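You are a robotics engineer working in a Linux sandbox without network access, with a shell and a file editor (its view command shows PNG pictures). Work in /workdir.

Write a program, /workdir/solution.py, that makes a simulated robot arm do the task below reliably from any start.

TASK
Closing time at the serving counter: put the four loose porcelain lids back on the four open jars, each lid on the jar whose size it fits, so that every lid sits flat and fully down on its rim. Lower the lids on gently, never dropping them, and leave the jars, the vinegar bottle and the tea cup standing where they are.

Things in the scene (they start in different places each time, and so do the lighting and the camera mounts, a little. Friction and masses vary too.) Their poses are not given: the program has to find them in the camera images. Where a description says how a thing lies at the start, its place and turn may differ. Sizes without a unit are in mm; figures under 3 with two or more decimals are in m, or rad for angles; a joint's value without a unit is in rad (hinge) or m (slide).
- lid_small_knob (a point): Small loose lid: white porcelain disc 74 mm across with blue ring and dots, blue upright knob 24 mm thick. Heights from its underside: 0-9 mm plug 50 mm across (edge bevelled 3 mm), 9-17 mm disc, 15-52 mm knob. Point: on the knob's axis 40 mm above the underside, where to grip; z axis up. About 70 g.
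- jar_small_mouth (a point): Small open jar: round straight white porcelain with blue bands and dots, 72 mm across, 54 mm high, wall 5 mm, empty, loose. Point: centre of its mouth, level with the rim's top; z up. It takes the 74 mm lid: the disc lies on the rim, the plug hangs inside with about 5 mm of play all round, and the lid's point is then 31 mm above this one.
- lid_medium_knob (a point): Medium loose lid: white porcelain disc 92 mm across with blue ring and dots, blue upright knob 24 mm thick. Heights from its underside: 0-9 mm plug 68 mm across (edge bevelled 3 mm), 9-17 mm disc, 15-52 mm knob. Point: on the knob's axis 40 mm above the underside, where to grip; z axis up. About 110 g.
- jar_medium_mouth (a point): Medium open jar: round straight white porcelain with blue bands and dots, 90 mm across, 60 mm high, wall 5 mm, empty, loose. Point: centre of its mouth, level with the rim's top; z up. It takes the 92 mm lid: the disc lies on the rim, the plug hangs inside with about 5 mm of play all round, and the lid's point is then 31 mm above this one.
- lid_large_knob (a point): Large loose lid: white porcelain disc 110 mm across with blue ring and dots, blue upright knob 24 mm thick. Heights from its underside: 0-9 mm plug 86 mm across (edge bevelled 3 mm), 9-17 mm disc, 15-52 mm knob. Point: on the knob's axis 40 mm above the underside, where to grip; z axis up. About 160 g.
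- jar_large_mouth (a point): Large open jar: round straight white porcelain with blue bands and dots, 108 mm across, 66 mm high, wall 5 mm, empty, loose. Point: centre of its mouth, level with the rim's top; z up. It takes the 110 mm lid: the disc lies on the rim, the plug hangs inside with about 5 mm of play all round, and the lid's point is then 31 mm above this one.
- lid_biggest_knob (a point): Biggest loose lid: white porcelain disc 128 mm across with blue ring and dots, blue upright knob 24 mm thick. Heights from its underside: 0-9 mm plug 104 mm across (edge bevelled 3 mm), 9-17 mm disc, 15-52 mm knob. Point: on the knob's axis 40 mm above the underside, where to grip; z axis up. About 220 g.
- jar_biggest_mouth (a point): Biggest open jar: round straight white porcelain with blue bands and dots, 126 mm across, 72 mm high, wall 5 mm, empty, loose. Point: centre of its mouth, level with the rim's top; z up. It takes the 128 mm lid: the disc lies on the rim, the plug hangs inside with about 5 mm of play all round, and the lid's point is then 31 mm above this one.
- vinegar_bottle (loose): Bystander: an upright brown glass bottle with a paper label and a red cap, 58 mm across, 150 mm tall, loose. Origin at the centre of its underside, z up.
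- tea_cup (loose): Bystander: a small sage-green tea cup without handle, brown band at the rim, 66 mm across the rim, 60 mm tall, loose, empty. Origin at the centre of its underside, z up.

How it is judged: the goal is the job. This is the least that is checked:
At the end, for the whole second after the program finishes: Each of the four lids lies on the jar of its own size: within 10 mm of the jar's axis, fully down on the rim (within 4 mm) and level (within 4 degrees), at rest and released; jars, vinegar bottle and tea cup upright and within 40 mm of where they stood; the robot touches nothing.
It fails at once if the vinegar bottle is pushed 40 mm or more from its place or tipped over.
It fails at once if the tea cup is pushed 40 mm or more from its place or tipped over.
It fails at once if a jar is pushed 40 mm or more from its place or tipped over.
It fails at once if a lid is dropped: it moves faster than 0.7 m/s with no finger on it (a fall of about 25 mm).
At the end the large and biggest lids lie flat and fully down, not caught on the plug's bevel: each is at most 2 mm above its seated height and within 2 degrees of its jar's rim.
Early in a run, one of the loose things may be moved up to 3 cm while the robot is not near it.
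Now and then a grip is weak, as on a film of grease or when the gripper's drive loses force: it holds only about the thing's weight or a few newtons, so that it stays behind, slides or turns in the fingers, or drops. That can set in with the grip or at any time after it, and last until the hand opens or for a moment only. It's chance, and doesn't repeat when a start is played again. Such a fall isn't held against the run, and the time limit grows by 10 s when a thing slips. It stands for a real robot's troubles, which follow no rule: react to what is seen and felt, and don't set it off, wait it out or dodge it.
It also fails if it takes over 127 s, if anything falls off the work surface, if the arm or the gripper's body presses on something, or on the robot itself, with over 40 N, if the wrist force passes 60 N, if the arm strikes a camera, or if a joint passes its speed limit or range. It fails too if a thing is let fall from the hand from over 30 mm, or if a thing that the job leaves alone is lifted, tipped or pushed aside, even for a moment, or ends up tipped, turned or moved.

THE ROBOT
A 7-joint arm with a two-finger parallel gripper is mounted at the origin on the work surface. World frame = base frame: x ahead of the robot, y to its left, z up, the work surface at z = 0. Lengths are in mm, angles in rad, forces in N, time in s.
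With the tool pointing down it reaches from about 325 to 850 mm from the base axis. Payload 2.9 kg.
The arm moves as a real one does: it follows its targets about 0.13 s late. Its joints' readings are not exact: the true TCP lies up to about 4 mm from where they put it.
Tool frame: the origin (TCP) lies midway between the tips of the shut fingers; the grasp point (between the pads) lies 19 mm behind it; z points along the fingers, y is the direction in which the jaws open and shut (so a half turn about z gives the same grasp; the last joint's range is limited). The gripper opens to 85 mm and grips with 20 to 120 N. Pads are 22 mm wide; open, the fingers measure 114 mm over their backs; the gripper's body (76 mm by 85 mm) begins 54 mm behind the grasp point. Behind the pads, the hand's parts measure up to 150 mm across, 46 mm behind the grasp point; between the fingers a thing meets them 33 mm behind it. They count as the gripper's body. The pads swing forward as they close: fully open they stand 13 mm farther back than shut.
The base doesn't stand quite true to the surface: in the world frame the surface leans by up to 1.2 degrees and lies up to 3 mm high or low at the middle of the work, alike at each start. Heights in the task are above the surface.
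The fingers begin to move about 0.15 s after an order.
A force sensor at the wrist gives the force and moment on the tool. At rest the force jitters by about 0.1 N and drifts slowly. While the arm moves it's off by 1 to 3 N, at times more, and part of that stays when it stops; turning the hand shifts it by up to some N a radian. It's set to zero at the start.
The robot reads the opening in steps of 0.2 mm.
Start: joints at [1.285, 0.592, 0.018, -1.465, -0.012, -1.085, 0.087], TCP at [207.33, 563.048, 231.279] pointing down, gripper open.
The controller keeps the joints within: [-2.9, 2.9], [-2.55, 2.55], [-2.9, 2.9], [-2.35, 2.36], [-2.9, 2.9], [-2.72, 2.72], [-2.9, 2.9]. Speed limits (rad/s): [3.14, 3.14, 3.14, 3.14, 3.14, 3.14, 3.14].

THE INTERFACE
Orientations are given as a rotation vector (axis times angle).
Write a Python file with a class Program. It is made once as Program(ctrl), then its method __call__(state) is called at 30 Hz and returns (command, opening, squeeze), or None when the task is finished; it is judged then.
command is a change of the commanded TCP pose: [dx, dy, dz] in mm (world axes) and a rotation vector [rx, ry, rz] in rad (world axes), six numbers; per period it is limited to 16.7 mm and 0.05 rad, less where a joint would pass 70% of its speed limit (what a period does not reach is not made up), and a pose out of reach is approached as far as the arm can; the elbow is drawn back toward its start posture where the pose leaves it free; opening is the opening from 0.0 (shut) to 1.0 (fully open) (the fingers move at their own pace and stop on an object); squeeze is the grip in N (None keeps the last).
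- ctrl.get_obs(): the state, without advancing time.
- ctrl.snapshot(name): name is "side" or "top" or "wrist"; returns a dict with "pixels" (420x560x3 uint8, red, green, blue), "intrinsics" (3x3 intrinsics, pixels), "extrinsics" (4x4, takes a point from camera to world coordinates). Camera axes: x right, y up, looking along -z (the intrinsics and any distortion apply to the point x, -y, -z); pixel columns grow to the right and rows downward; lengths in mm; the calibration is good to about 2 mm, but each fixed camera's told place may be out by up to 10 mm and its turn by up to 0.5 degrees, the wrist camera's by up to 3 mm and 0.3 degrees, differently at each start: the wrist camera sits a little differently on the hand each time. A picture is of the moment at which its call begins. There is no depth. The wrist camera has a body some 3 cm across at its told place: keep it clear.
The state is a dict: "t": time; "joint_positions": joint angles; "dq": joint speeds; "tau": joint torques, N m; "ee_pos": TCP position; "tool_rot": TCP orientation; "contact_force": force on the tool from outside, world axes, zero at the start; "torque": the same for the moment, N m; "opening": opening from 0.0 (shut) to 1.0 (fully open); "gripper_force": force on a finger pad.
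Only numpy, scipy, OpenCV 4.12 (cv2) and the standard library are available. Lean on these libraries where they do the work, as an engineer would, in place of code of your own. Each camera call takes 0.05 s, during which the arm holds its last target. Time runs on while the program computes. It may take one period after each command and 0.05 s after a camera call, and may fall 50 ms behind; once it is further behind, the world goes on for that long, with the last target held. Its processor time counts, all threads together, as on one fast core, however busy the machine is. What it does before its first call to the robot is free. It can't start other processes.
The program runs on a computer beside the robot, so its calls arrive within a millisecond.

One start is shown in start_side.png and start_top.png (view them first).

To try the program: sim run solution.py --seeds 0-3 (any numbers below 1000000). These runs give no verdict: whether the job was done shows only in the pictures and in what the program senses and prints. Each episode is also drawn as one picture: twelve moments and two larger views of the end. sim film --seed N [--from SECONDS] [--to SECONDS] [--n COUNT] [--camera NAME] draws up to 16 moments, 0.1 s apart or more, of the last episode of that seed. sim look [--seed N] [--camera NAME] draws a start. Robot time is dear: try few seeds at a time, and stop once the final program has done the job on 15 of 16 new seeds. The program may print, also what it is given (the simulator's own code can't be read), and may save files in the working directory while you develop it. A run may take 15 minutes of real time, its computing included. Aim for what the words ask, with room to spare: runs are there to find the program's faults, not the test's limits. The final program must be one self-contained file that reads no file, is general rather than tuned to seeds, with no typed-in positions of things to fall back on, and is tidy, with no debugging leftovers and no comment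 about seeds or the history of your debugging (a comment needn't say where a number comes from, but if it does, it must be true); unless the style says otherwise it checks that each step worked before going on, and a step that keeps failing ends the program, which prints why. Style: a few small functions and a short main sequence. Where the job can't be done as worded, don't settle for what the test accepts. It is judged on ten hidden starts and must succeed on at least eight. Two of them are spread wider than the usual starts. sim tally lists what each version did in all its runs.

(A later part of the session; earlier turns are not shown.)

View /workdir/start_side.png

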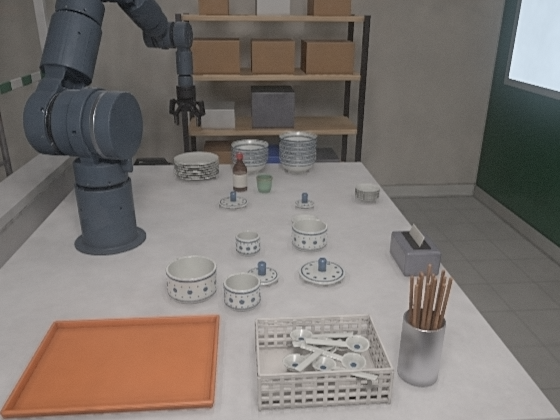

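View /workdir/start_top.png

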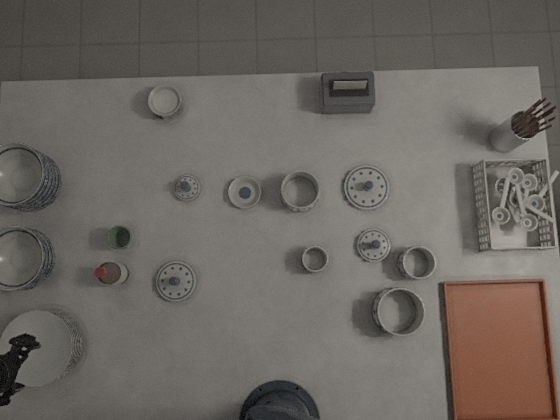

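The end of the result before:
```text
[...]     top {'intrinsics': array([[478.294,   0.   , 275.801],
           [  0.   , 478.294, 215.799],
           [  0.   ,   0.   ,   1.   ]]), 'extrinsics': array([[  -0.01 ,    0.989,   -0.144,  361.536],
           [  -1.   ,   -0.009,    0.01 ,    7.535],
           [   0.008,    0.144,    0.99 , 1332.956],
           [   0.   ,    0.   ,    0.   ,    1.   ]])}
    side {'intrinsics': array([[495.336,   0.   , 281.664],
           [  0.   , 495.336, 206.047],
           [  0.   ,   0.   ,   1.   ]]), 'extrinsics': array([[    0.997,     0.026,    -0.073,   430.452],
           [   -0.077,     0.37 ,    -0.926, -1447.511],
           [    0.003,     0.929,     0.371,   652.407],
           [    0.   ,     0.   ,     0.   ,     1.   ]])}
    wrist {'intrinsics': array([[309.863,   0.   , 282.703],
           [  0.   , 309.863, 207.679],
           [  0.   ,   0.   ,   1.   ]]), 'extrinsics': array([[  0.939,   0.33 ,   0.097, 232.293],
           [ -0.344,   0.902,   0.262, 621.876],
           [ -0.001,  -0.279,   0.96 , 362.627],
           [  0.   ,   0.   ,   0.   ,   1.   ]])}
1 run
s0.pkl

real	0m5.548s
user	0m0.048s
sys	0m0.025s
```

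```bash
cd /workdir; rm data/*; cat > probe1.py <<'E'
import numpy as np, pickle, os, time
from scipy.spatial.transform import Rotation as Rot
np.set_printoptions(precision=2,suppress=True)
def down(yaw): return Rot.from_euler('z',yaw)*Rot.from_rotvec([np.pi,0,0])
class Program:
    def __init__(s,c): s.c=c; s.g=s.main(); s.log=[]; s.op=1.0
    def __call__(s,st):
        s.st=st; s.log.append(st)
        return next(s.g,None)
    def move(s,p,yaw,v=350):
        d=np.array(p)-s.st['ee_pos']; r=(down(yaw)*Rot.from_rotvec(s.st['tool_rot']).inv()).as_rotvec()
        n=int(30*max(0.5,1.5*np.linalg.norm(d)/v,1.5*np.linalg.norm(r)/1.2))
        u=np.linspace(0,1,n+1); w=np.diff(3*u*u-2*u**3)
        for k in w: yield np.r_[d*k,r*k],s.op,None
        for i in range(14): yield np.zeros(6),s.op,None
        print(round(s.st['t'],2),s.st['ee_pos']-p,(down(yaw)*Rot.from_rotvec(s.st['tool_rot']).inv()).as_rotvec()*57.3,s.st['contact_force'],s.st['joint_positions'])
    def main(s):
        d={n:s.c.snapshot(n) for n in ('top','side')}; d['w']=[]
        for p in [(430,300,380),(500,0,380),(430,-300,380),(430,-350,200),(550,-150,200),(480,0,200),(550,150,200),(430,300,200)]:
            yield from s.move(p,0)
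            d['w'].append((s.c.snapshot('wrist'),s.st))
        d['log']=s.log
        pickle.dump(d,open(f'data/a{len(os.listdir("data"))}_{os.getpid()}.pkl','wb'))
E
time sim run probe1.py --seeds 0-2; ls data
```

```text
seed 0: ran (13.73 s)
  peaks (forces smoothed over 0.04 s; joint_speed as a share of its limit): {'wrist_N': 3.27, 'joint_speed': 0.24}
  printed:
    2.17 [ 3.29  5.74 10.02] [-0.19  1.09  0.08] [ 2.74 -2.58 -0.34] [ 0.87  0.41 -0.24 -1.36  0.09 -1.37  0.63]
    4.02 [-1.88  0.33 -1.55] [ 0.02 -0.3  -0.16] [ 2.46 -2.33  0.38] [ 0.26  0.36 -0.23 -1.45  0.08 -1.34  0.02]
    5.83 [ 3.59 -0.62 -1.96] [ 0.01  0.24 -0.01] [ 2.99 -2.6  -0.08] [-0.39  0.41 -0.2  -1.38  0.08 -1.36 -0.59]
    7.12 [-1.78 -0.2   1.99] [ 0.07 -0.03  0.1 ] [ 2.6  -2.46  0.47] [-0.51  0.59 -0.14 -1.59  0.09 -0.97 -0.68]
    8.63 [-0.71 -1.16  0.03] [0.14 0.03 0.07] [ 2.9  -3.21  0.08] [-0.14  0.6  -0.08 -1.57  0.05 -0.98 -0.22]
    9.85 [ 0.13 -0.17 -0.73] [ 0.05 -0.21 -0.08] [ 3.06 -3.08  0.67] [ 0.19  0.47 -0.12 -1.81  0.07 -0.87  0.03]
    11.07 [-0.18  0.43  1.56] [-0.13  0.28  0.11] [ 2.97 -2.73  0.03] [ 0.38  0.59 -0.04 -1.58  0.03 -0.97  0.33]
    12.38 [ 0.76 -0.9  -1.05] [ 0.15 -0.17 -0.  ] [ 2.5  -2.35  0.48] [ 0.74  0.52 -0.06 -1.71  0.04 -0.92  0.66]
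seed 1: ran (13.73 s)
  peaks (forces smoothed over 0.04 s; joint_speed as a share of its limit): {'wrist_N': 3.27, 'joint_speed': 0.24}
  printed:
    2.17 [ 3.28  5.74 10.01] [-0.19  1.09  0.08] [-2.85  0.29 -0.2 ] [ 0.87  0.41 -0.24 -1.36  0.09 -1.37  0.63]
    4.02 [-1.88  0.33 -1.54] [ 0.02 -0.3  -0.16] [-3.04  0.4   0.23] [ 0.26  0.36 -0.23 -1.45  0.08 -1.34  0.02]
    5.83 [ 3.59 -0.62 -1.96] [ 0.01  0.24 -0.01] [-2.77  0.2   0.26] [-0.39  0.41 -0.2  -1.38  0.08 -1.36 -0.59]
    7.12 [-1.77 -0.2   2.  ] [ 0.07 -0.03  0.1 ] [-3.01  0.49  0.57] [-0.51  0.59 -0.14 -1.59  0.09 -0.97 -0.68]
    8.63 [-0.72 -1.17  0.03] [0.14 0.02 0.07] [-3.08  0.35  0.67] [-0.14  0.6  -0.08 -1.57  0.05 -0.98 -0.22]
    9.85 [ 0.14 -0.16 -0.73] [ 0.05 -0.21 -0.08] [-2.94  0.23  0.67] [ 0.19  0.47 -0.12 -1.81  0.07 -0.87  0.03]
    11.07 [-0.18  0.43  1.56] [-0.13  0.28  0.1 ] [-2.63  0.41  0.38] [ 0.38  0.59 -0.04 -1.58  0.03 -0.97  0.33]
    12.38 [ 0.76 -0.89 -1.05] [ 0.15 -0.17 -0.  ] [-2.74  0.12  0.39] [ 0.74  0.52 -0.06 -1.71  0.04 -0.92  0.66]
seed 2: ran (13.73 s)
  peaks (forces smoothed over 0.04 s; joint_speed as a share of its limit): {'wrist_N': 3.27, 'joint_speed': 0.24}
  printed:
    2.17 [ 3.29  5.74 10.01] [-0.19  1.09  0.08] [-1.03 -0.76  0.35] [ 0.87  0.41 -0.24 -1.36  0.09 -1.37  0.63]
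    4.02 [-1.89  0.33 -1.55] [ 0.02 -0.3  -0.16] [-0.82 -0.64  0.17] [ 0.26  0.36 -0.23 -1.45  0.08 -1.34  0.02]
    5.83 [ 3.6  -0.62 -1.95] [ 0.01  0.25 -0.01] [-0.88 -0.47  0.6 ] [-0.39  0.41 -0.2  -1.38  0.08 -1.36 -0.59]
    7.12 [-1.78 -0.2   2.  ] [ 0.07 -0.03  0.1 ] [-0.75 -0.61  0.53] [-0.51  0.59 -0.14 -1.59  0.09 -0.97 -0.68]
    8.63 [-0.72 -1.17  0.03] [0.14 0.03 0.07] [-0.79 -1.09  0.26] [-0.14  0.6  -0.08 -1.57  0.05 -0.98 -0.22]
    9.85 [ 0.13 -0.16 -0.73] [ 0.05 -0.22 -0.08] [-0.86 -0.41  0.47] [ 0.19  0.47 -0.12 -1.81  0.07 -0.87  0.03]
    11.07 [-0.17  0.43  1.56] [-0.13  0.28  0.11] [-0.89 -0.97  0.42] [ 0.38  0.59 -0.04 -1.58  0.03 -0.97  0.33]
    12.38 [ 0.76 -0.89 -1.05] [ 0.15 -0.17 -0.  ] [-0.72 -0.57  0.4 ] [ 0.74  0.52 -0.06 -1.71  0.04 -0.92  0.66]
seed 0 drawn, picture: /workdir/pics/film_4_0.png
seed 1 drawn, picture: /workdir/pics/film_4_1.png
seed 2 drawn, picture: /workdir/pics/film_4_2.png
3 run
a0_1367.pkl
a1_1366.pkl
a2_1368.pkl

real	0m28.485s
user	0m0.061s
sys	0m0.014s
```

```bash
cd /workdir; python3 -c "
import cv2,numpy as np,pickle,glob
np.set_printoptions(precision=2,suppress=True,linewidth=150)
for k,f in enumerate(sorted(glob.glob('data/a*'))):
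  d=pickle.load(open(f,'rb'))
  im=[d['top']['pixels']]+[w[0]['pixels'] for w in d['w']]
  cv2.imwrite(f'm{k}.png',np.vstack([np.hstack(im[i:i+3]) for i in (0,3,6)])[...,::-1])
  print(d['top']['intrinsics'].ravel(),d['w'][0][0]['intrinsics'].ravel())
  from scipy.spatial.transform import Rotation as R
  for w,s in d['w'][:2]:
    r=R.from_rotvec(s['tool_rot']).as_matrix();E=w['extrinsics'];print(r.T@(E[:3,3]-s['ee_pos']),(r.T@E[:3,:3]).ravel())
for s in d['log'][40:130:2]: print(round(s['t'],2),s['ee_pos'],s['contact_force'])
"
```

View /workdir/m0.png

View /workdir/m1.png

```text
[478.29   0.   275.8    0.   478.29 215.8    0.     0.     1.  ] [309.86   0.   282.7    0.   309.86 207.68   0.     0.     1.  ]
[  66.21    4.13 -140.44] [ 0.    0.96  0.26  1.   -0.   -0.   -0.    0.26 -0.96]
[  66.21    4.13 -140.44] [ 0.    0.96  0.26  1.   -0.   -0.   -0.    0.26 -0.96]
[478.29   0.   275.8    0.   478.29 215.8    0.     0.     1.  ] [309.86   0.   282.7    0.   309.86 207.68   0.     0.     1.  ]
[  66.21    4.14 -140.43] [ 0.    0.96  0.26  1.   -0.   -0.   -0.    0.26 -0.96]
[  66.21    4.14 -140.44] [ 0.    0.96  0.26  1.   -0.   -0.   -0.    0.26 -0.96]
[478.29   0.   275.8    0.   478.29 215.8    0.     0.     1.  ] [309.86   0.   282.7    0.   309.86 207.68   0.     0.     1.  ]
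[  66.21    4.13 -140.44] [ 0.    0.96  0.26  1.   -0.   -0.   -0.    0.26 -0.96]
[  66.21    4.13 -140.44] [ 0.    0.96  0.26  1.   -0.   -0.   -0.    0.26 -0.96]
1.43 [397.2  339.01 363.15] [-0.07 -1.38 -0.66]
1.5 [406.8  327.94 369.79] [ 0.12 -1.52 -0.13]
1.57 [415.03 318.45 375.44] [-0.97 -0.49  0.66]
1.63 [421.76 311.03 380.17] [-0.46 -1.73 -0.01]
1.7 [427.12 306.36 384.14] [-0.57 -1.09  0.28]
1.77 [430.85 303.02 386.69] [-0.13 -1.32  0.18]
1.83 [432.32 301.17 387.48] [-0.13 -1.64 -0.05]
1.9 [431.84 302.67 387.74] [-0.95 -0.88  0.87]
1.97 [431.35 304.85 388.03] [-1.08  0.16  0.23]
2.03 [432.09 305.26 388.79] [-0.63 -0.39  0.27]
2.1 [432.73 305.47 389.47] [-0.81 -0.76  0.13]
2.17 [433.29 305.74 390.01] [-1.03 -0.76  0.35]
2.28 [434.14 306.14 390.89] [-0.99 -0.49  0.53]
2.35 [433.97 305.28 390.56] [-1.06  0.48  0.77]
2.42 [433.56 301.19 389.19] [-1.46  0.94  0.52]
2.48 [433.82 292.99 388.11] [-1.15  0.37  0.01]
2.55 [434.8  281.56 387.56] [-1.66 -0.13  0.78]
2.62 [436.73 268.76 387.09] [-1.34  0.09  0.55]
2.68 [440.35 254.25 386.71] [-1.81  0.57  0.25]
2.75 [444.74 235.52 386.5 ] [-1.01  1.13 -0.57]
2.82 [449.53 214.56 386.27] [-2.37 -0.78 -0.74]
2.88 [454.57 192.52 385.88] [-1.99  0.45 -0.06]
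2.95 [459.74 169.66 385.45] [-0.97 -0.67  0.53]
3.02 [464.93 146.38 384.93] [-0.55 -0.93  0.59]
3.08 [470.04 123.13 384.35] [-0.47 -0.44  0.09]
3.15 [474.69 101.01 383.99] [-0.01 -1.18  0.86]
3.22 [478.54  79.89 384.28] [-0.52 -2.03  0.13]
3.28 [481.33  59.66 384.16] [-0.31 -1.18 -0.45]
3.35 [483.41  41.32 383.39] [-0.35 -1.84  1.09]
3.42 [486.35  25.1  382.49] [-0.61 -1.17  0.43]
3.48 [489.27  11.3  382.22] [-1.01 -1.23  0.57]
3.55 [491.31   0.64 381.95] [-0.36 -1.57  0.45]
3.62 [493.12  -4.56 381.66] [-1.   -2.51  0.78]
3.68 [494.98  -4.57 381.09] [-0.89 -1.56  0.73]
3.75 [496.15  -3.06 380.3 ] [-1.17 -0.38  0.77]
3.82 [496.74  -1.77 379.59] [-1.12 -0.22  0.89]
3.88 [497.21  -0.9  379.16] [-0.99 -0.29  0.84]
3.95 [497.69  -0.25 378.89] [-0.79 -0.45  0.85]
4.02 [498.11   0.33 378.45] [-0.82 -0.64  0.17]
4.13 [498.82   0.69 378.  ] [-0.85 -0.67  0.56]
4.2 [500.11  -0.67 378.1 ] [-1.14  0.25  0.95]
4.27 [501.01  -4.16 378.03] [0.04 0.7  0.44]
4.33 [499.87 -11.63 377.03] [0.71 0.55 0.16]
4.4 [496.62 -22.34 375.86] [-1.06  0.18 -0.2 ]
4.47 [493.63 -35.23 376.09] [-1.38  0.93  0.53]
```

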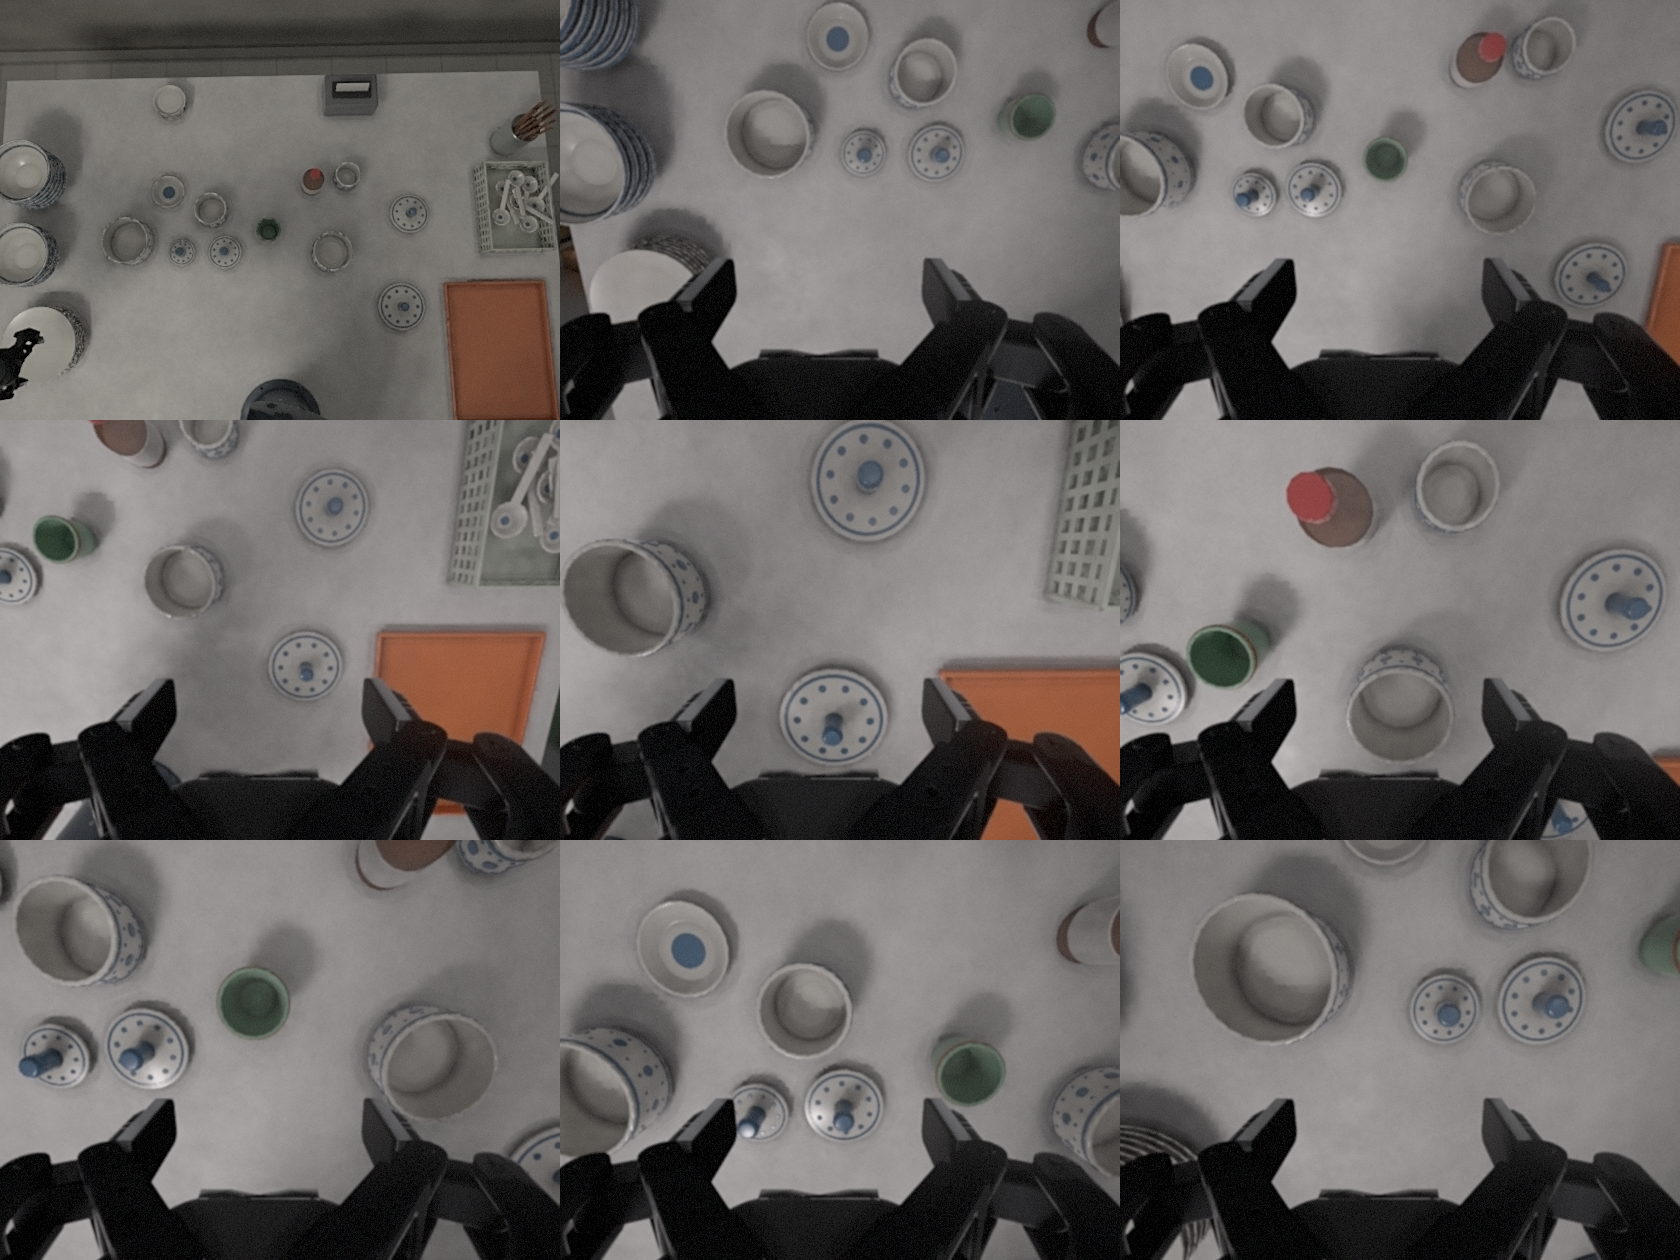

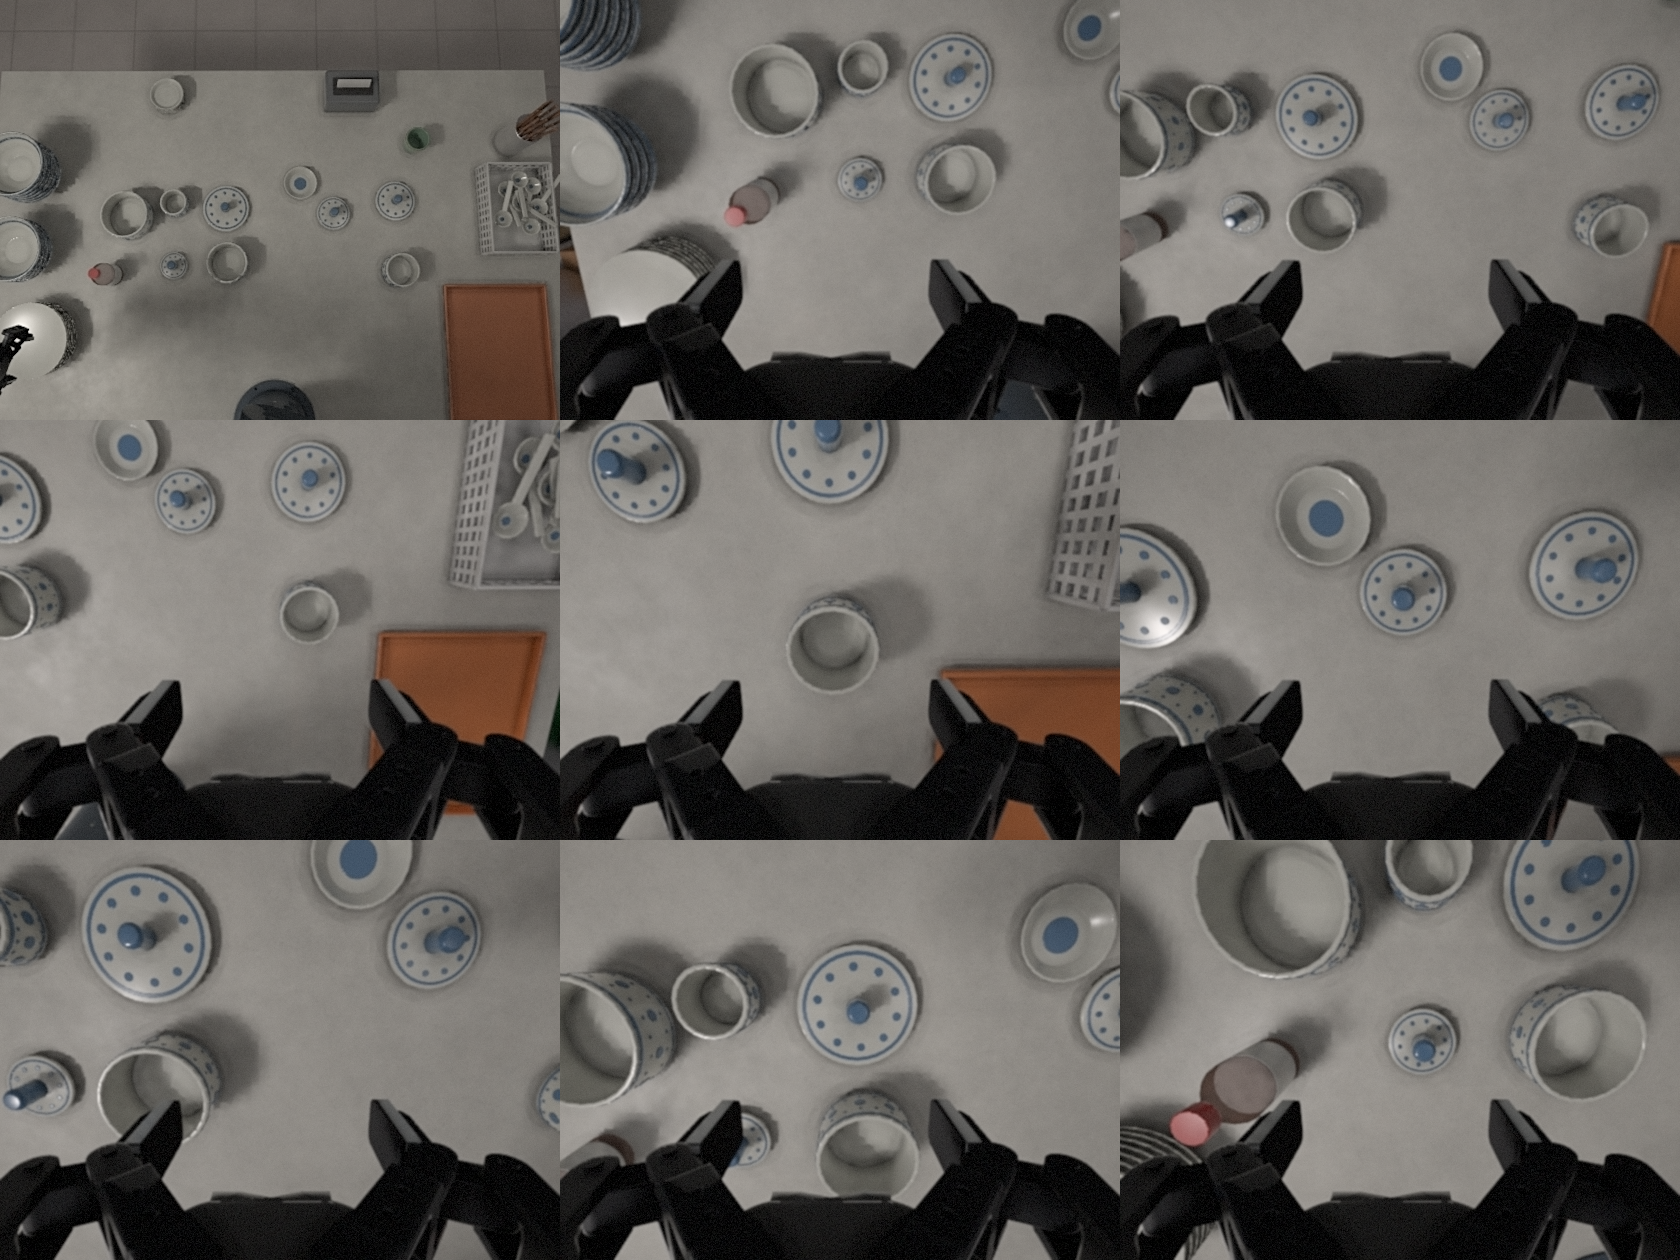

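```bash
cd /workdir; cat > lib.py <<'E'
import cv2,numpy as np,pickle,glob
np.set_printoptions(precision=2,suppress=True,linewidth=170)
D=[pickle.load(open(f,'rb')) for f in sorted(glob.glob('data/a*'))]
def proj(s,P,k1=0):
    E=s['extrinsics'];K=s['intrinsics']
    c=(P-E[:3,3])@E[:3,:3]
    x=c[...,0]/-c[...,2]; y=c[...,1]/c[...,2]
    g=1+k1*(x*x+y*y)
    return np.stack([K[0,0]*x*g+K[0,2],K[1,1]*y*g+K[1,2]],-1)
def rect(s,z,res=1.5,k1=0):
    X,Y=np.meshgrid(np.arange(850,150,-res),np.arange(620,-620,-res),indexing='ij')
    uv=proj(s,np.stack([X,Y,0*X+z],-1),k1).astype('f')
    return cv2.remap(s['pixels'],uv,None,cv2.INTER_CUBIC)
E
python3 -c "
from lib import *
d=D[1]
a=[rect(d['top'],17)]+[rect(w[0],17) for w in d['w'][:3]]
cv2.imwrite('m.png',np.vstack([np.hstack(a[:2]),np.hstack(a[2:])])[...,::-1])
c=[D[1]['w'][6][0]['pixels'][80:280,200:400],D[0]['w'][7][0]['pixels'][30:230,50:250],D[0]['w'][4][0]['pixels'][0:200,230:430],D[2]['w'][4][0]['pixels'][0:400:2,80:480:2]]
c=[cv2.resize(x,None,fx=3.5,fy=3.5,interpolation=cv2.INTER_CUBIC) for x in c]
cv2.imwrite('z.png',np.vstack([np.hstack(c[:2]),np.hstack(c[2:])])[...,::-1])
"
```

View /workdir/m.png

View /workdir/z.png

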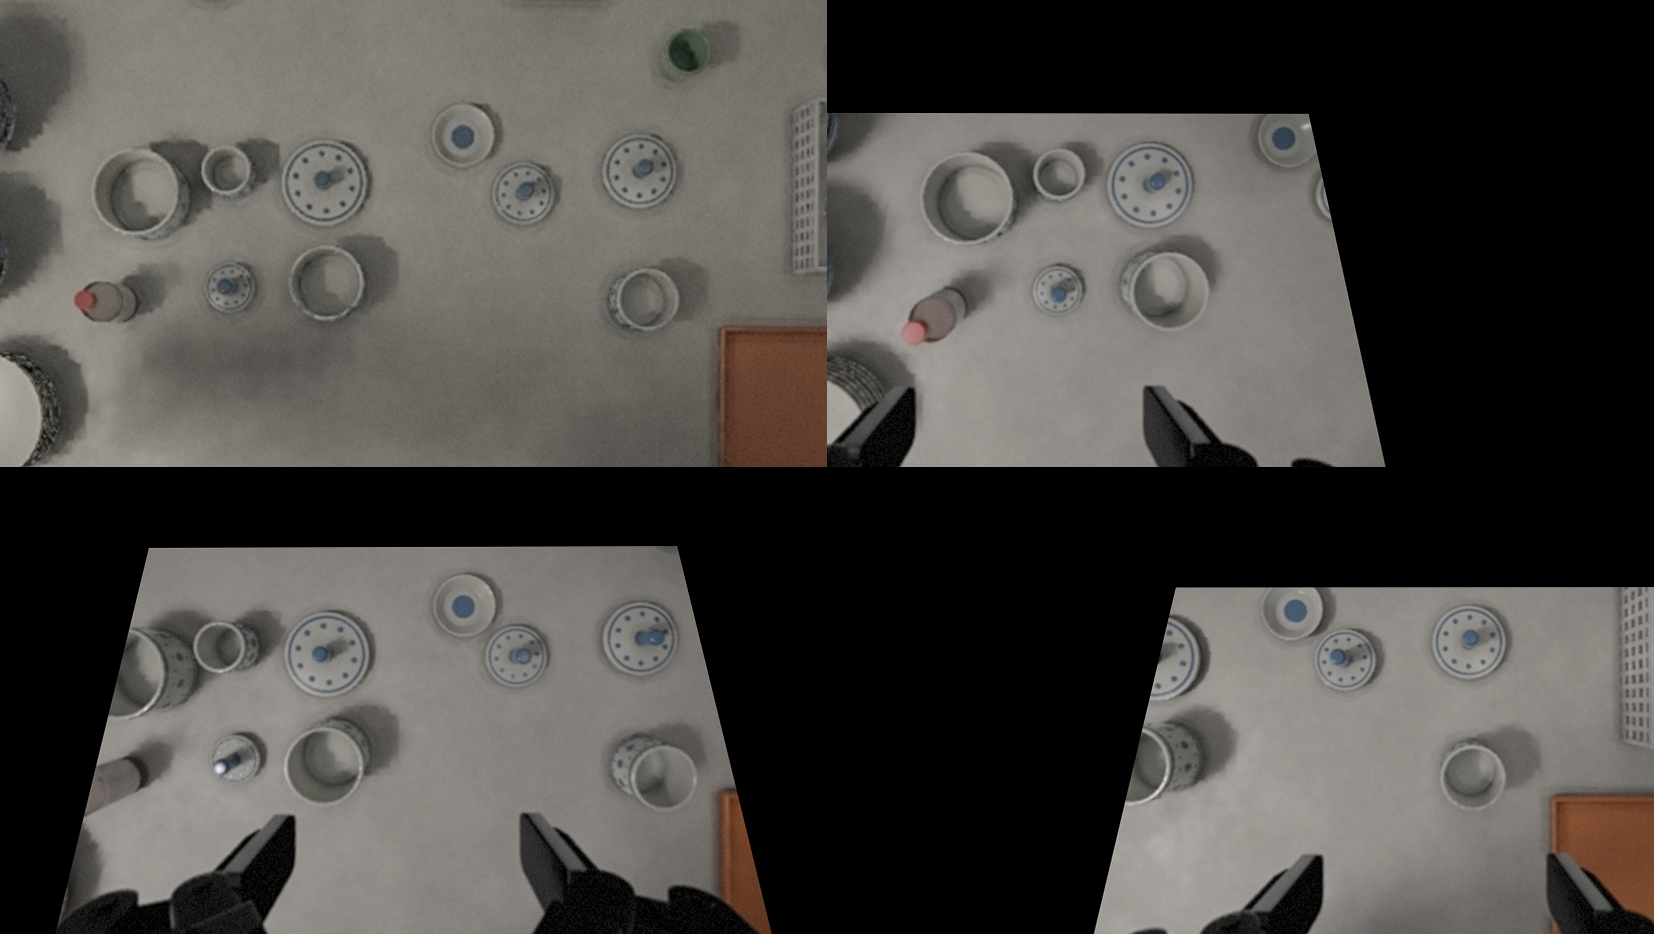

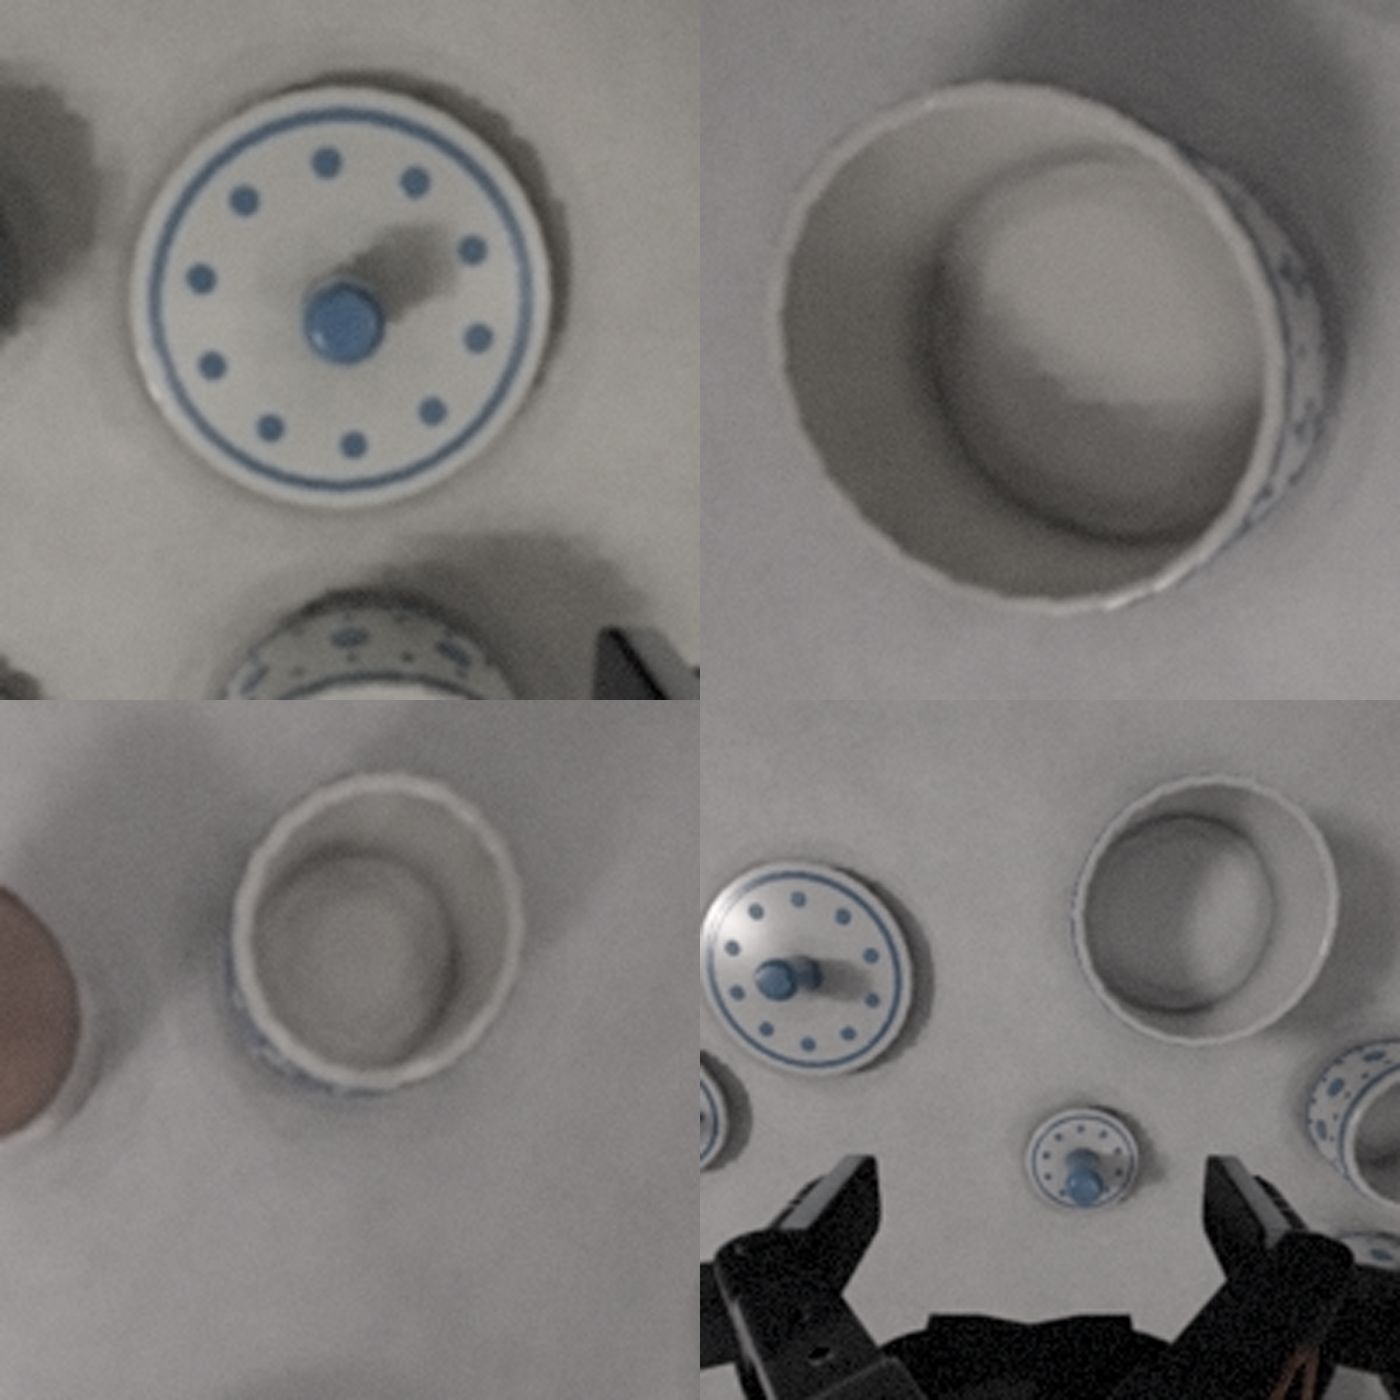

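```bash
cd /workdir; cat > det.py <<'E'
from lib import *
import time
from scipy import ndimage
JR=[33.5,42.5,51.5,60.5];JH=[54,60,66,72];LR=[37,46,55,64]
def grey(s): return cv2.GaussianBlur(np.log(s['pixels'][...,0].astype('f')+10),(0,0),0.6)
def scoremap(s,g,r,z,sign,res=2.5,w=5,n=40,sc=0.06):
    X,Y=np.meshgrid(np.arange(900,120,-res),np.arange(680,-680,-res),indexing='ij')
    uv=proj(s,np.stack([X,Y,0*X+z],-1)).astype('f')
    im=sign*cv2.remap(g,uv,None,cv2.INTER_LINEAR,borderMode=cv2.BORDER_REPLICATE)
    def sh(a,rad):
        M=np.float32([[1,0,rad*np.cos(a)/res],[0,1,rad*np.sin(a)/res]])
        return cv2.warpAffine(im,M,im.shape[::-1],borderMode=cv2.BORDER_REPLICATE)
    S=0
    for a in np.arange(n)*2*np.pi/n:
        S=S+np.clip((sh(a,r)-np.maximum(sh(a,r-w),sh(a,r+w)))/sc,-.5,1)
    return S/n,X,Y
def peaks(S,X,Y,k=4):
    m=(S==ndimage.maximum_filter(S,13)); i=np.argsort(-S[m])[:k]
    return [(int(x),int(y),round(float(v),2)) for x,y,v in zip(X[m][i],Y[m][i],S[m][i])]
if __name__=='__main__':
  for d in D:
    print()
    for s in [d['top'],d['w'][1][0]]:
        g=grey(s);t=time.time()
        for r,h in zip(JR,JH): print('jar',r,peaks(*scoremap(s,g,r,h,1)))
        for r in LR: print('lid',r,peaks(*scoremap(s,g,r*.885,17,-1,w=4,sc=.1)))
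        print(time.time()-t)
E
python3 det.py
```

```text

jar 33.5 [(652, -187, 0.75), (442, 157, 0.58), (307, -292, 0.2), (622, 315, 0.19)]
jar 42.5 [(562, 197, 0.73), (612, 312, 0.48), (285, -295, 0.14), (537, -337, 0.12)]
jar 51.5 [(440, -135, 0.55), (287, -302, 0.27), (537, -347, 0.2), (665, -512, 0.07)]
jar 60.5 [(290, -310, 0.37), (477, 425, 0.3), (670, -500, 0.08), (515, -500, 0.06)]
lid 37 [(647, -182, 0.32), (447, 280, 0.21), (567, 200, 0.2), (617, 320, 0.12)]
lid 46 [(445, 160, 0.5), (547, -352, 0.13), (557, 195, 0.12), (297, -337, 0.11)]
lid 55 [(545, -360, 0.72), (622, 320, 0.21), (287, -332, 0.18), (445, 160, 0.14)]
lid 64 [(287, -325, 0.91), (545, -360, 0.11), (227, 602, 0.04), (165, 512, 0.04)]
0.8426399230957031
jar 33.5 [(665, -202, 0.84), (125, -435, 0.34), (175, 427, 0.28), (162, 392, 0.27)]
jar 42.5 [(570, 182, 0.52), (562, -340, 0.31), (167, 440, 0.27), (172, 287, 0.26)]
jar 51.5 [(447, -152, 0.63), (330, -305, 0.32), (192, 260, 0.23), (187, 285, 0.18)]
jar 60.5 [(177, 245, 0.22), (180, 420, 0.2), (200, 312, 0.18), (187, 512, 0.18)]
lid 37 [(662, -195, 0.37), (180, 297, 0.19), (235, 275, 0.18), (452, 237, 0.16)]
lid 46 [(455, 145, 0.4), (570, 175, 0.31), (672, -217, 0.28), (205, -255, 0.21)]
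lid 55 [(557, -377, 0.97), (627, 305, 0.43), (455, 145, 0.32), (175, 305, 0.15)]
lid 64 [(297, -342, 0.94), (557, -375, 0.24), (157, 300, 0.15), (212, 215, 0.12)]
0.824070930480957

jar 33.5 [(590, 275, 0.66), (555, -160, 0.49), (547, -617, 0.18), (542, 127, 0.16)]
jar 42.5 [(400, -337, 0.94), (637, -70, 0.5), (560, 115, 0.2), (587, -327, 0.19)]
jar 51.5 [(585, -325, 0.88), (425, 127, 0.82), (565, 122, 0.22), (662, 627, 0.07)]
jar 60.5 [(567, 130, 0.73), (555, 402, 0.37), (680, 675, 0.07), (662, -520, 0.05)]
lid 37 [(397, 447, 0.15), (590, 267, 0.12), (562, 102, 0.12), (552, 137, 0.11)]
lid 46 [(560, -165, 0.36), (420, 130, 0.13), (587, -335, 0.12), (420, 277, 0.11)]
lid 55 [(595, -340, 0.75), (560, -165, 0.44), (647, -75, 0.24), (585, 137, 0.16)]
lid 64 [(577, 135, 0.94), (592, -340, 0.09), (350, 555, 0.04), (682, 97, 0.04)]
0.7268354892730713
jar 33.5 [(580, 270, 0.99), (140, -365, 0.3), (170, -365, 0.3), (220, -260, 0.27)]
jar 42.5 [(397, -345, 0.91), (180, -240, 0.35), (595, -305, 0.31), (172, -217, 0.25)]
jar 51.5 [(415, 122, 0.66), (565, 115, 0.29), (210, -245, 0.21), (172, -445, 0.18)]
jar 60.5 [(542, 397, 0.26), (195, 262, 0.19), (185, -432, 0.16), (225, -280, 0.15)]
lid 37 [(580, 260, 0.4), (180, -252, 0.23), (235, 260, 0.17), (177, -305, 0.16)]
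lid 46 [(567, -155, 0.48), (160, -330, 0.16), (587, -347, 0.15), (580, 290, 0.14)]
lid 55 [(592, -340, 0.88), (567, -152, 0.52), (642, -77, 0.44), (425, 115, 0.24)]
lid 64 [(570, 130, 0.88), (592, -340, 0.32), (172, 285, 0.16), (382, -380, 0.15)]
0.7278435230255127

jar 33.5 [(582, 250, 0.4), (502, 110, 0.37), (557, -617, 0.17), (697, -555, 0.14)]
jar 42.5 [(507, -355, 0.78), (502, -472, 0.21), (575, -12, 0.19), (180, 635, 0.13)]
jar 51.5 [(502, -470, 0.49), (362, -355, 0.44), (582, -5, 0.16), (650, 655, 0.06)]
jar 60.5 [(585, 2, 0.55), (627, -220, 0.47), (395, 365, 0.08), (175, -385, 0.06)]
lid 37 [(577, 240, 0.32), (470, -167, 0.2), (202, 642, 0.15), (372, -365, 0.1)]
lid 46 [(507, 112, 0.41), (770, -670, 0.16), (502, -350, 0.12), (500, -495, 0.09)]
lid 55 [(507, -490, 0.95), (602, -2, 0.17), (505, 110, 0.12), (675, 322, 0.09)]
lid 64 [(595, 0, 0.96), (505, -487, 0.06), (690, 675, 0.05), (667, 670, 0.05)]
0.7320399284362793
jar 33.5 [(570, 240, 0.81), (160, -315, 0.3), (180, -220, 0.22), (210, 297, 0.2)]
jar 42.5 [(497, -362, 0.97), (152, -367, 0.23), (197, -210, 0.23), (177, -312, 0.22)]
jar 51.5 [(352, -362, 0.63), (172, -225, 0.29), (187, -262, 0.24), (262, 282, 0.15)]
jar 60.5 [(617, -227, 0.76), (200, 315, 0.19), (210, 377, 0.17), (245, -232, 0.17)]
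lid 37 [(570, 230, 0.45), (462, -172, 0.44), (157, -247, 0.25), (147, -362, 0.18)]
lid 46 [(497, 105, 0.43), (500, -352, 0.35), (570, 257, 0.27), (210, 340, 0.15)]
lid 55 [(497, 102, 0.37), (585, -12, 0.23), (662, 312, 0.18), (260, 175, 0.15)]
lid 64 [(585, -5, 1.0), (332, -395, 0.15), (495, -400, 0.11), (160, -212, 0.1)]
0.714503288269043
```

```bash
cd /workdir; cat > prof.py <<'E'
from det import *
from scipy.optimize import least_squares
def polar(s,g,c,rs,n=72):
    a=np.arange(n)*2*np.pi/n
    P=np.stack([c[0]+np.outer(np.cos(a),rs),c[1]+np.outer(np.sin(a),rs),np.full((n,len(rs)),c[2])],-1)
    return cv2.remap(g,proj(s,P).astype('f'),None,cv2.INTER_CUBIC,borderValue=np.nan),a
def fit(s,g,c,r,sign,w,span):
    c=np.array(c,float)
    for sp in (span,4,3):
        rs=r+np.arange(-sp,sp+.01,.25)
        m,a=polar(s,g,c,rs); lo,_=polar(s,g,c,rs-w); hi,_=polar(s,g,c,rs+w)
        R=np.nan_to_num(sign*m-np.maximum(sign*lo,sign*hi),nan=-1)
        R=np.nan_to_num(sign*(m-(lo+hi)/2),nan=-1) if sp==3 else R
        k=R.argmax(1);ok=R.max(1)>.02
        if ok.sum()<50: return None
        f=lambda p:(p[0]*np.cos(a)+p[1]*np.sin(a)+p[2]-rs[k])[ok]
        o=least_squares(f,[0,0,r],loss='cauchy',f_scale=.5);c[:2]+=o.x[:2];r=o.x[2]
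    return c,r,np.median(abs(o.fun)),ok.sum()
O=[dict(j=[(660,-195),(567,190),(445,-145),(480,420)],l=[(450,275),(450,152),(552,-370),(292,-335)]),
dict(j=[(583,272),(398,-342),(418,124),(548,400)],l=[(410,270),(565,-158),(592,-340),(572,132)]),
dict(j=[(573,243),(500,-360),(355,-360),(620,-225)],l=[(464,-170),(500,107),(500,-492),(587,-4)])]
if __name__=='__main__':
 T=[]
 for d,o in zip(D,O):
  for kind in 'jl':
    for i in range(4):
      print(kind,i)
      for k,(s,st) in enumerate(d['w']):
        g=grey(s); z=JH[i] if kind=='j' else 17; c=[*o[kind][i],z]
        uv=proj(s,np.array(c))
        if not(50<uv[0]<510 and 40<uv[1]<270): continue
        f=fit(s,g,c,JR[i] if kind=='j' else LR[i]*.87,1 if kind=='j' else -1,4,9)
        if f: print('   ',k,uv.astype(int),f[0],round(f[1],2),round(f[2],2),f[3])
E
python3 prof.py
```

```text
j 0
    1 [423  49] [ 664.21 -201.93   54.  ] 33.22 0.23 72
    4 [328  68] [ 661.52 -202.75   54.  ] 33.12 0.22 72
j 1
    0 [362  78] [574.26 186.03  60.  ] 41.99 0.14 72
    1 [146 119] [570.54 181.76  60.  ] 41.85 0.25 72
    5 [54 96] [569.7  181.38  60.  ] 41.86 0.26 72
    6 [235 178] [572.16 182.81  60.  ] 41.82 0.27 72
j 2
    1 [375 203] [ 448.98 -151.39   66.  ] 51.26 0.19 72
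    5 [432 234] [ 448.53 -151.16   66.  ] 51.65 0.33 72
j 3
    0 [201 141] [488.08 412.98  72.  ] 59.74 0.24 72
    7 [134 143] [487.05 412.15  72.  ] 59.5 0.2 72
l 0
    0 [299 158] [454.98 272.5   17.  ] 27.92 0.97 62
l 1
    0 [374 158] [457.63 149.74  17.  ] 39.82 0.08 72
    1 [188 192] [454.68 144.53  17.  ] 39.69 0.13 69
    5 [138 213] [454.38 144.21  17.  ] 39.58 0.04 72
    7 [419 169] [457.17 150.12  17.  ] 39.74 0.02 72
l 2
    2 [325  88] [ 552.42 -379.37   17.  ] 48.12 0.1 72
    3 [298  60] [ 551.42 -378.82   17.  ] 48.12 0.06 72
    4 [484 184] [ 554.79 -379.65   17.  ] 48.38 0.22 72
l 3
    2 [300 247] [ 293.19 -343.71   17.  ] 56.27 0.15 72
j 0
    0 [304  66] [583.13 274.37  54.  ] 32.97 0.31 72
    1 [ 89 107] [579.56 270.38  54.  ] 33.08 0.27 72
    6 [147 160] [580.99 270.49  54.  ] 32.95 0.19 72
j 1
    1 [497 232] [ 399.32 -343.9    60.  ] 42.46 0.24 72
    2 [307 193] [ 394.2  -344.49   60.  ] 42.33 0.19 72
    3 [269 226] [ 392.75 -344.05   60.  ] 42.58 0.23 72
j 2
    0 [400 182] [421.08 125.09  66.  ] 50.98 0.2 72
    1 [199 220] [417.03 121.74  66.  ] 50.95 0.26 72
    5 [148 260] [416.62 121.39  66.  ] 51.01 0.39 72
    7 [468 211] [420.39 125.14  66.  ] 50.91 0.17 72
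j 3
    0 [212  91] [547.07 399.84  72.  ] 59.91 0.26 72
    7 [148  55] [545.98 398.98  72.  ] 59.8 0.27 52
l 0
    0 [302 182] [417.35 271.21  17.  ] 35.6 0.79 72
    1 [120 215] [411.1 269.6  17. ] 31.65 0.19 70
    7 [305 206] [417.43 271.69  17.  ] 35.35 0.66 72
l 1
    1 [381 121] [ 566.55 -154.     17.  ] 39.95 0.09 72
    2 [185  79] [ 561.51 -156.06   17.  ] 39.86 0.12 72
    3 [76 46] [ 560.18 -156.65   17.  ] 39.83 0.04 72
    4 [284 172] [ 564.15 -156.13   17.  ] 39.95 0.04 72
    5 [438 102] [ 566.11 -153.86   17.  ] 40.02 0.03 72
l 2
    1 [501 103] [ 593.15 -340.91   17.  ] 48.09 0.1 72
    2 [306  59] [ 588.25 -342.4    17.  ] 48.01 0.03 72
    4 [461 146] [ 590.65 -342.79   17.  ] 48.17 0.05 72
l 3
    0 [392  78] [572.97 136.03  17.  ] 55.77 0.09 72
    1 [195 116] [569.81 130.85  17.  ] 55.78 0.08 72
    5 [143  94] [569.04 130.31  17.  ] 55.65 0.1 72
    6 [296 167] [571.53 131.72  17.  ] 55.59 0.05 72
j 0
    0 [324  74] [572.7  243.41  54.  ] 32.76 0.22 72
    1 [110 114] [570.87 238.54  54.  ] 32.53 0.18 72
    6 [179 171] [571.99 240.7   54.  ] 32.63 0.21 72
j 1
    2 [321 123] [ 494.45 -362.5    60.  ] 42.19 0.29 72
    3 [288 116] [ 493.55 -360.89   60.  ] 42.38 0.23 72
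    4 [492 245] [ 495.66 -362.47   60.  ] 43.0 0.34 72
j 2
    1 [506 259] [ 352.72 -364.33   66.  ] 52.03 0.47 72
    2 [318 221] [ 349.13 -363.93   66.  ] 51.38 0.2 72
j 3
    1 [447  79] [ 617.   -227.35   72.  ] 60.53 0.27 72
    4 [365 117] [ 614.61 -227.34   72.  ] 60.31 0.27 72
l 0
    1 [383 185] [ 462.42 -172.02   17.  ] 32.05 0.18 72
    2 [198 147] [ 460.88 -171.24   17.  ] 27.9 1.17 61
    3 [104 153] [ 461.2  -175.84   17.  ] 28.27 1.36 65
    4 [295 261] [ 460.82 -172.79   17.  ] 31.86 0.1 72
    5 [436 201] [ 461.9  -170.83   17.  ] 32.01 0.09 72
l 1
    0 [404 127] [498.94 108.91  17.  ] 39.81 0.17 72
    1 [213 162] [496.78 103.75  17.  ] 39.61 0.18 72
    5 [175 168] [495.94 103.94  17.  ] 39.42 0.05 72
    6 [318 232] [498.3  106.48  17.  ] 39.59 0.02 72
    7 [469 119] [497.87 110.15  17.  ] 39.82 0.04 72
l 2
l 3
    0 [482  68] [587.18  -0.3   17.  ] 56.03 0.14 72
    1 [282 106] [584.71  -4.61  17.  ] 55.76 0.19 72
    2 [80 63] [579.97  -9.84  17.  ] 55.37 0.25 72
    4 [135 151] [582.74  -7.24  17.  ] 55.21 0.18 72
    5 [282  78] [583.74  -3.66  17.  ] 55.65 0.09 72
    6 [428 152] [585.87  -1.94  17.  ] 55.8 0.09 72
```

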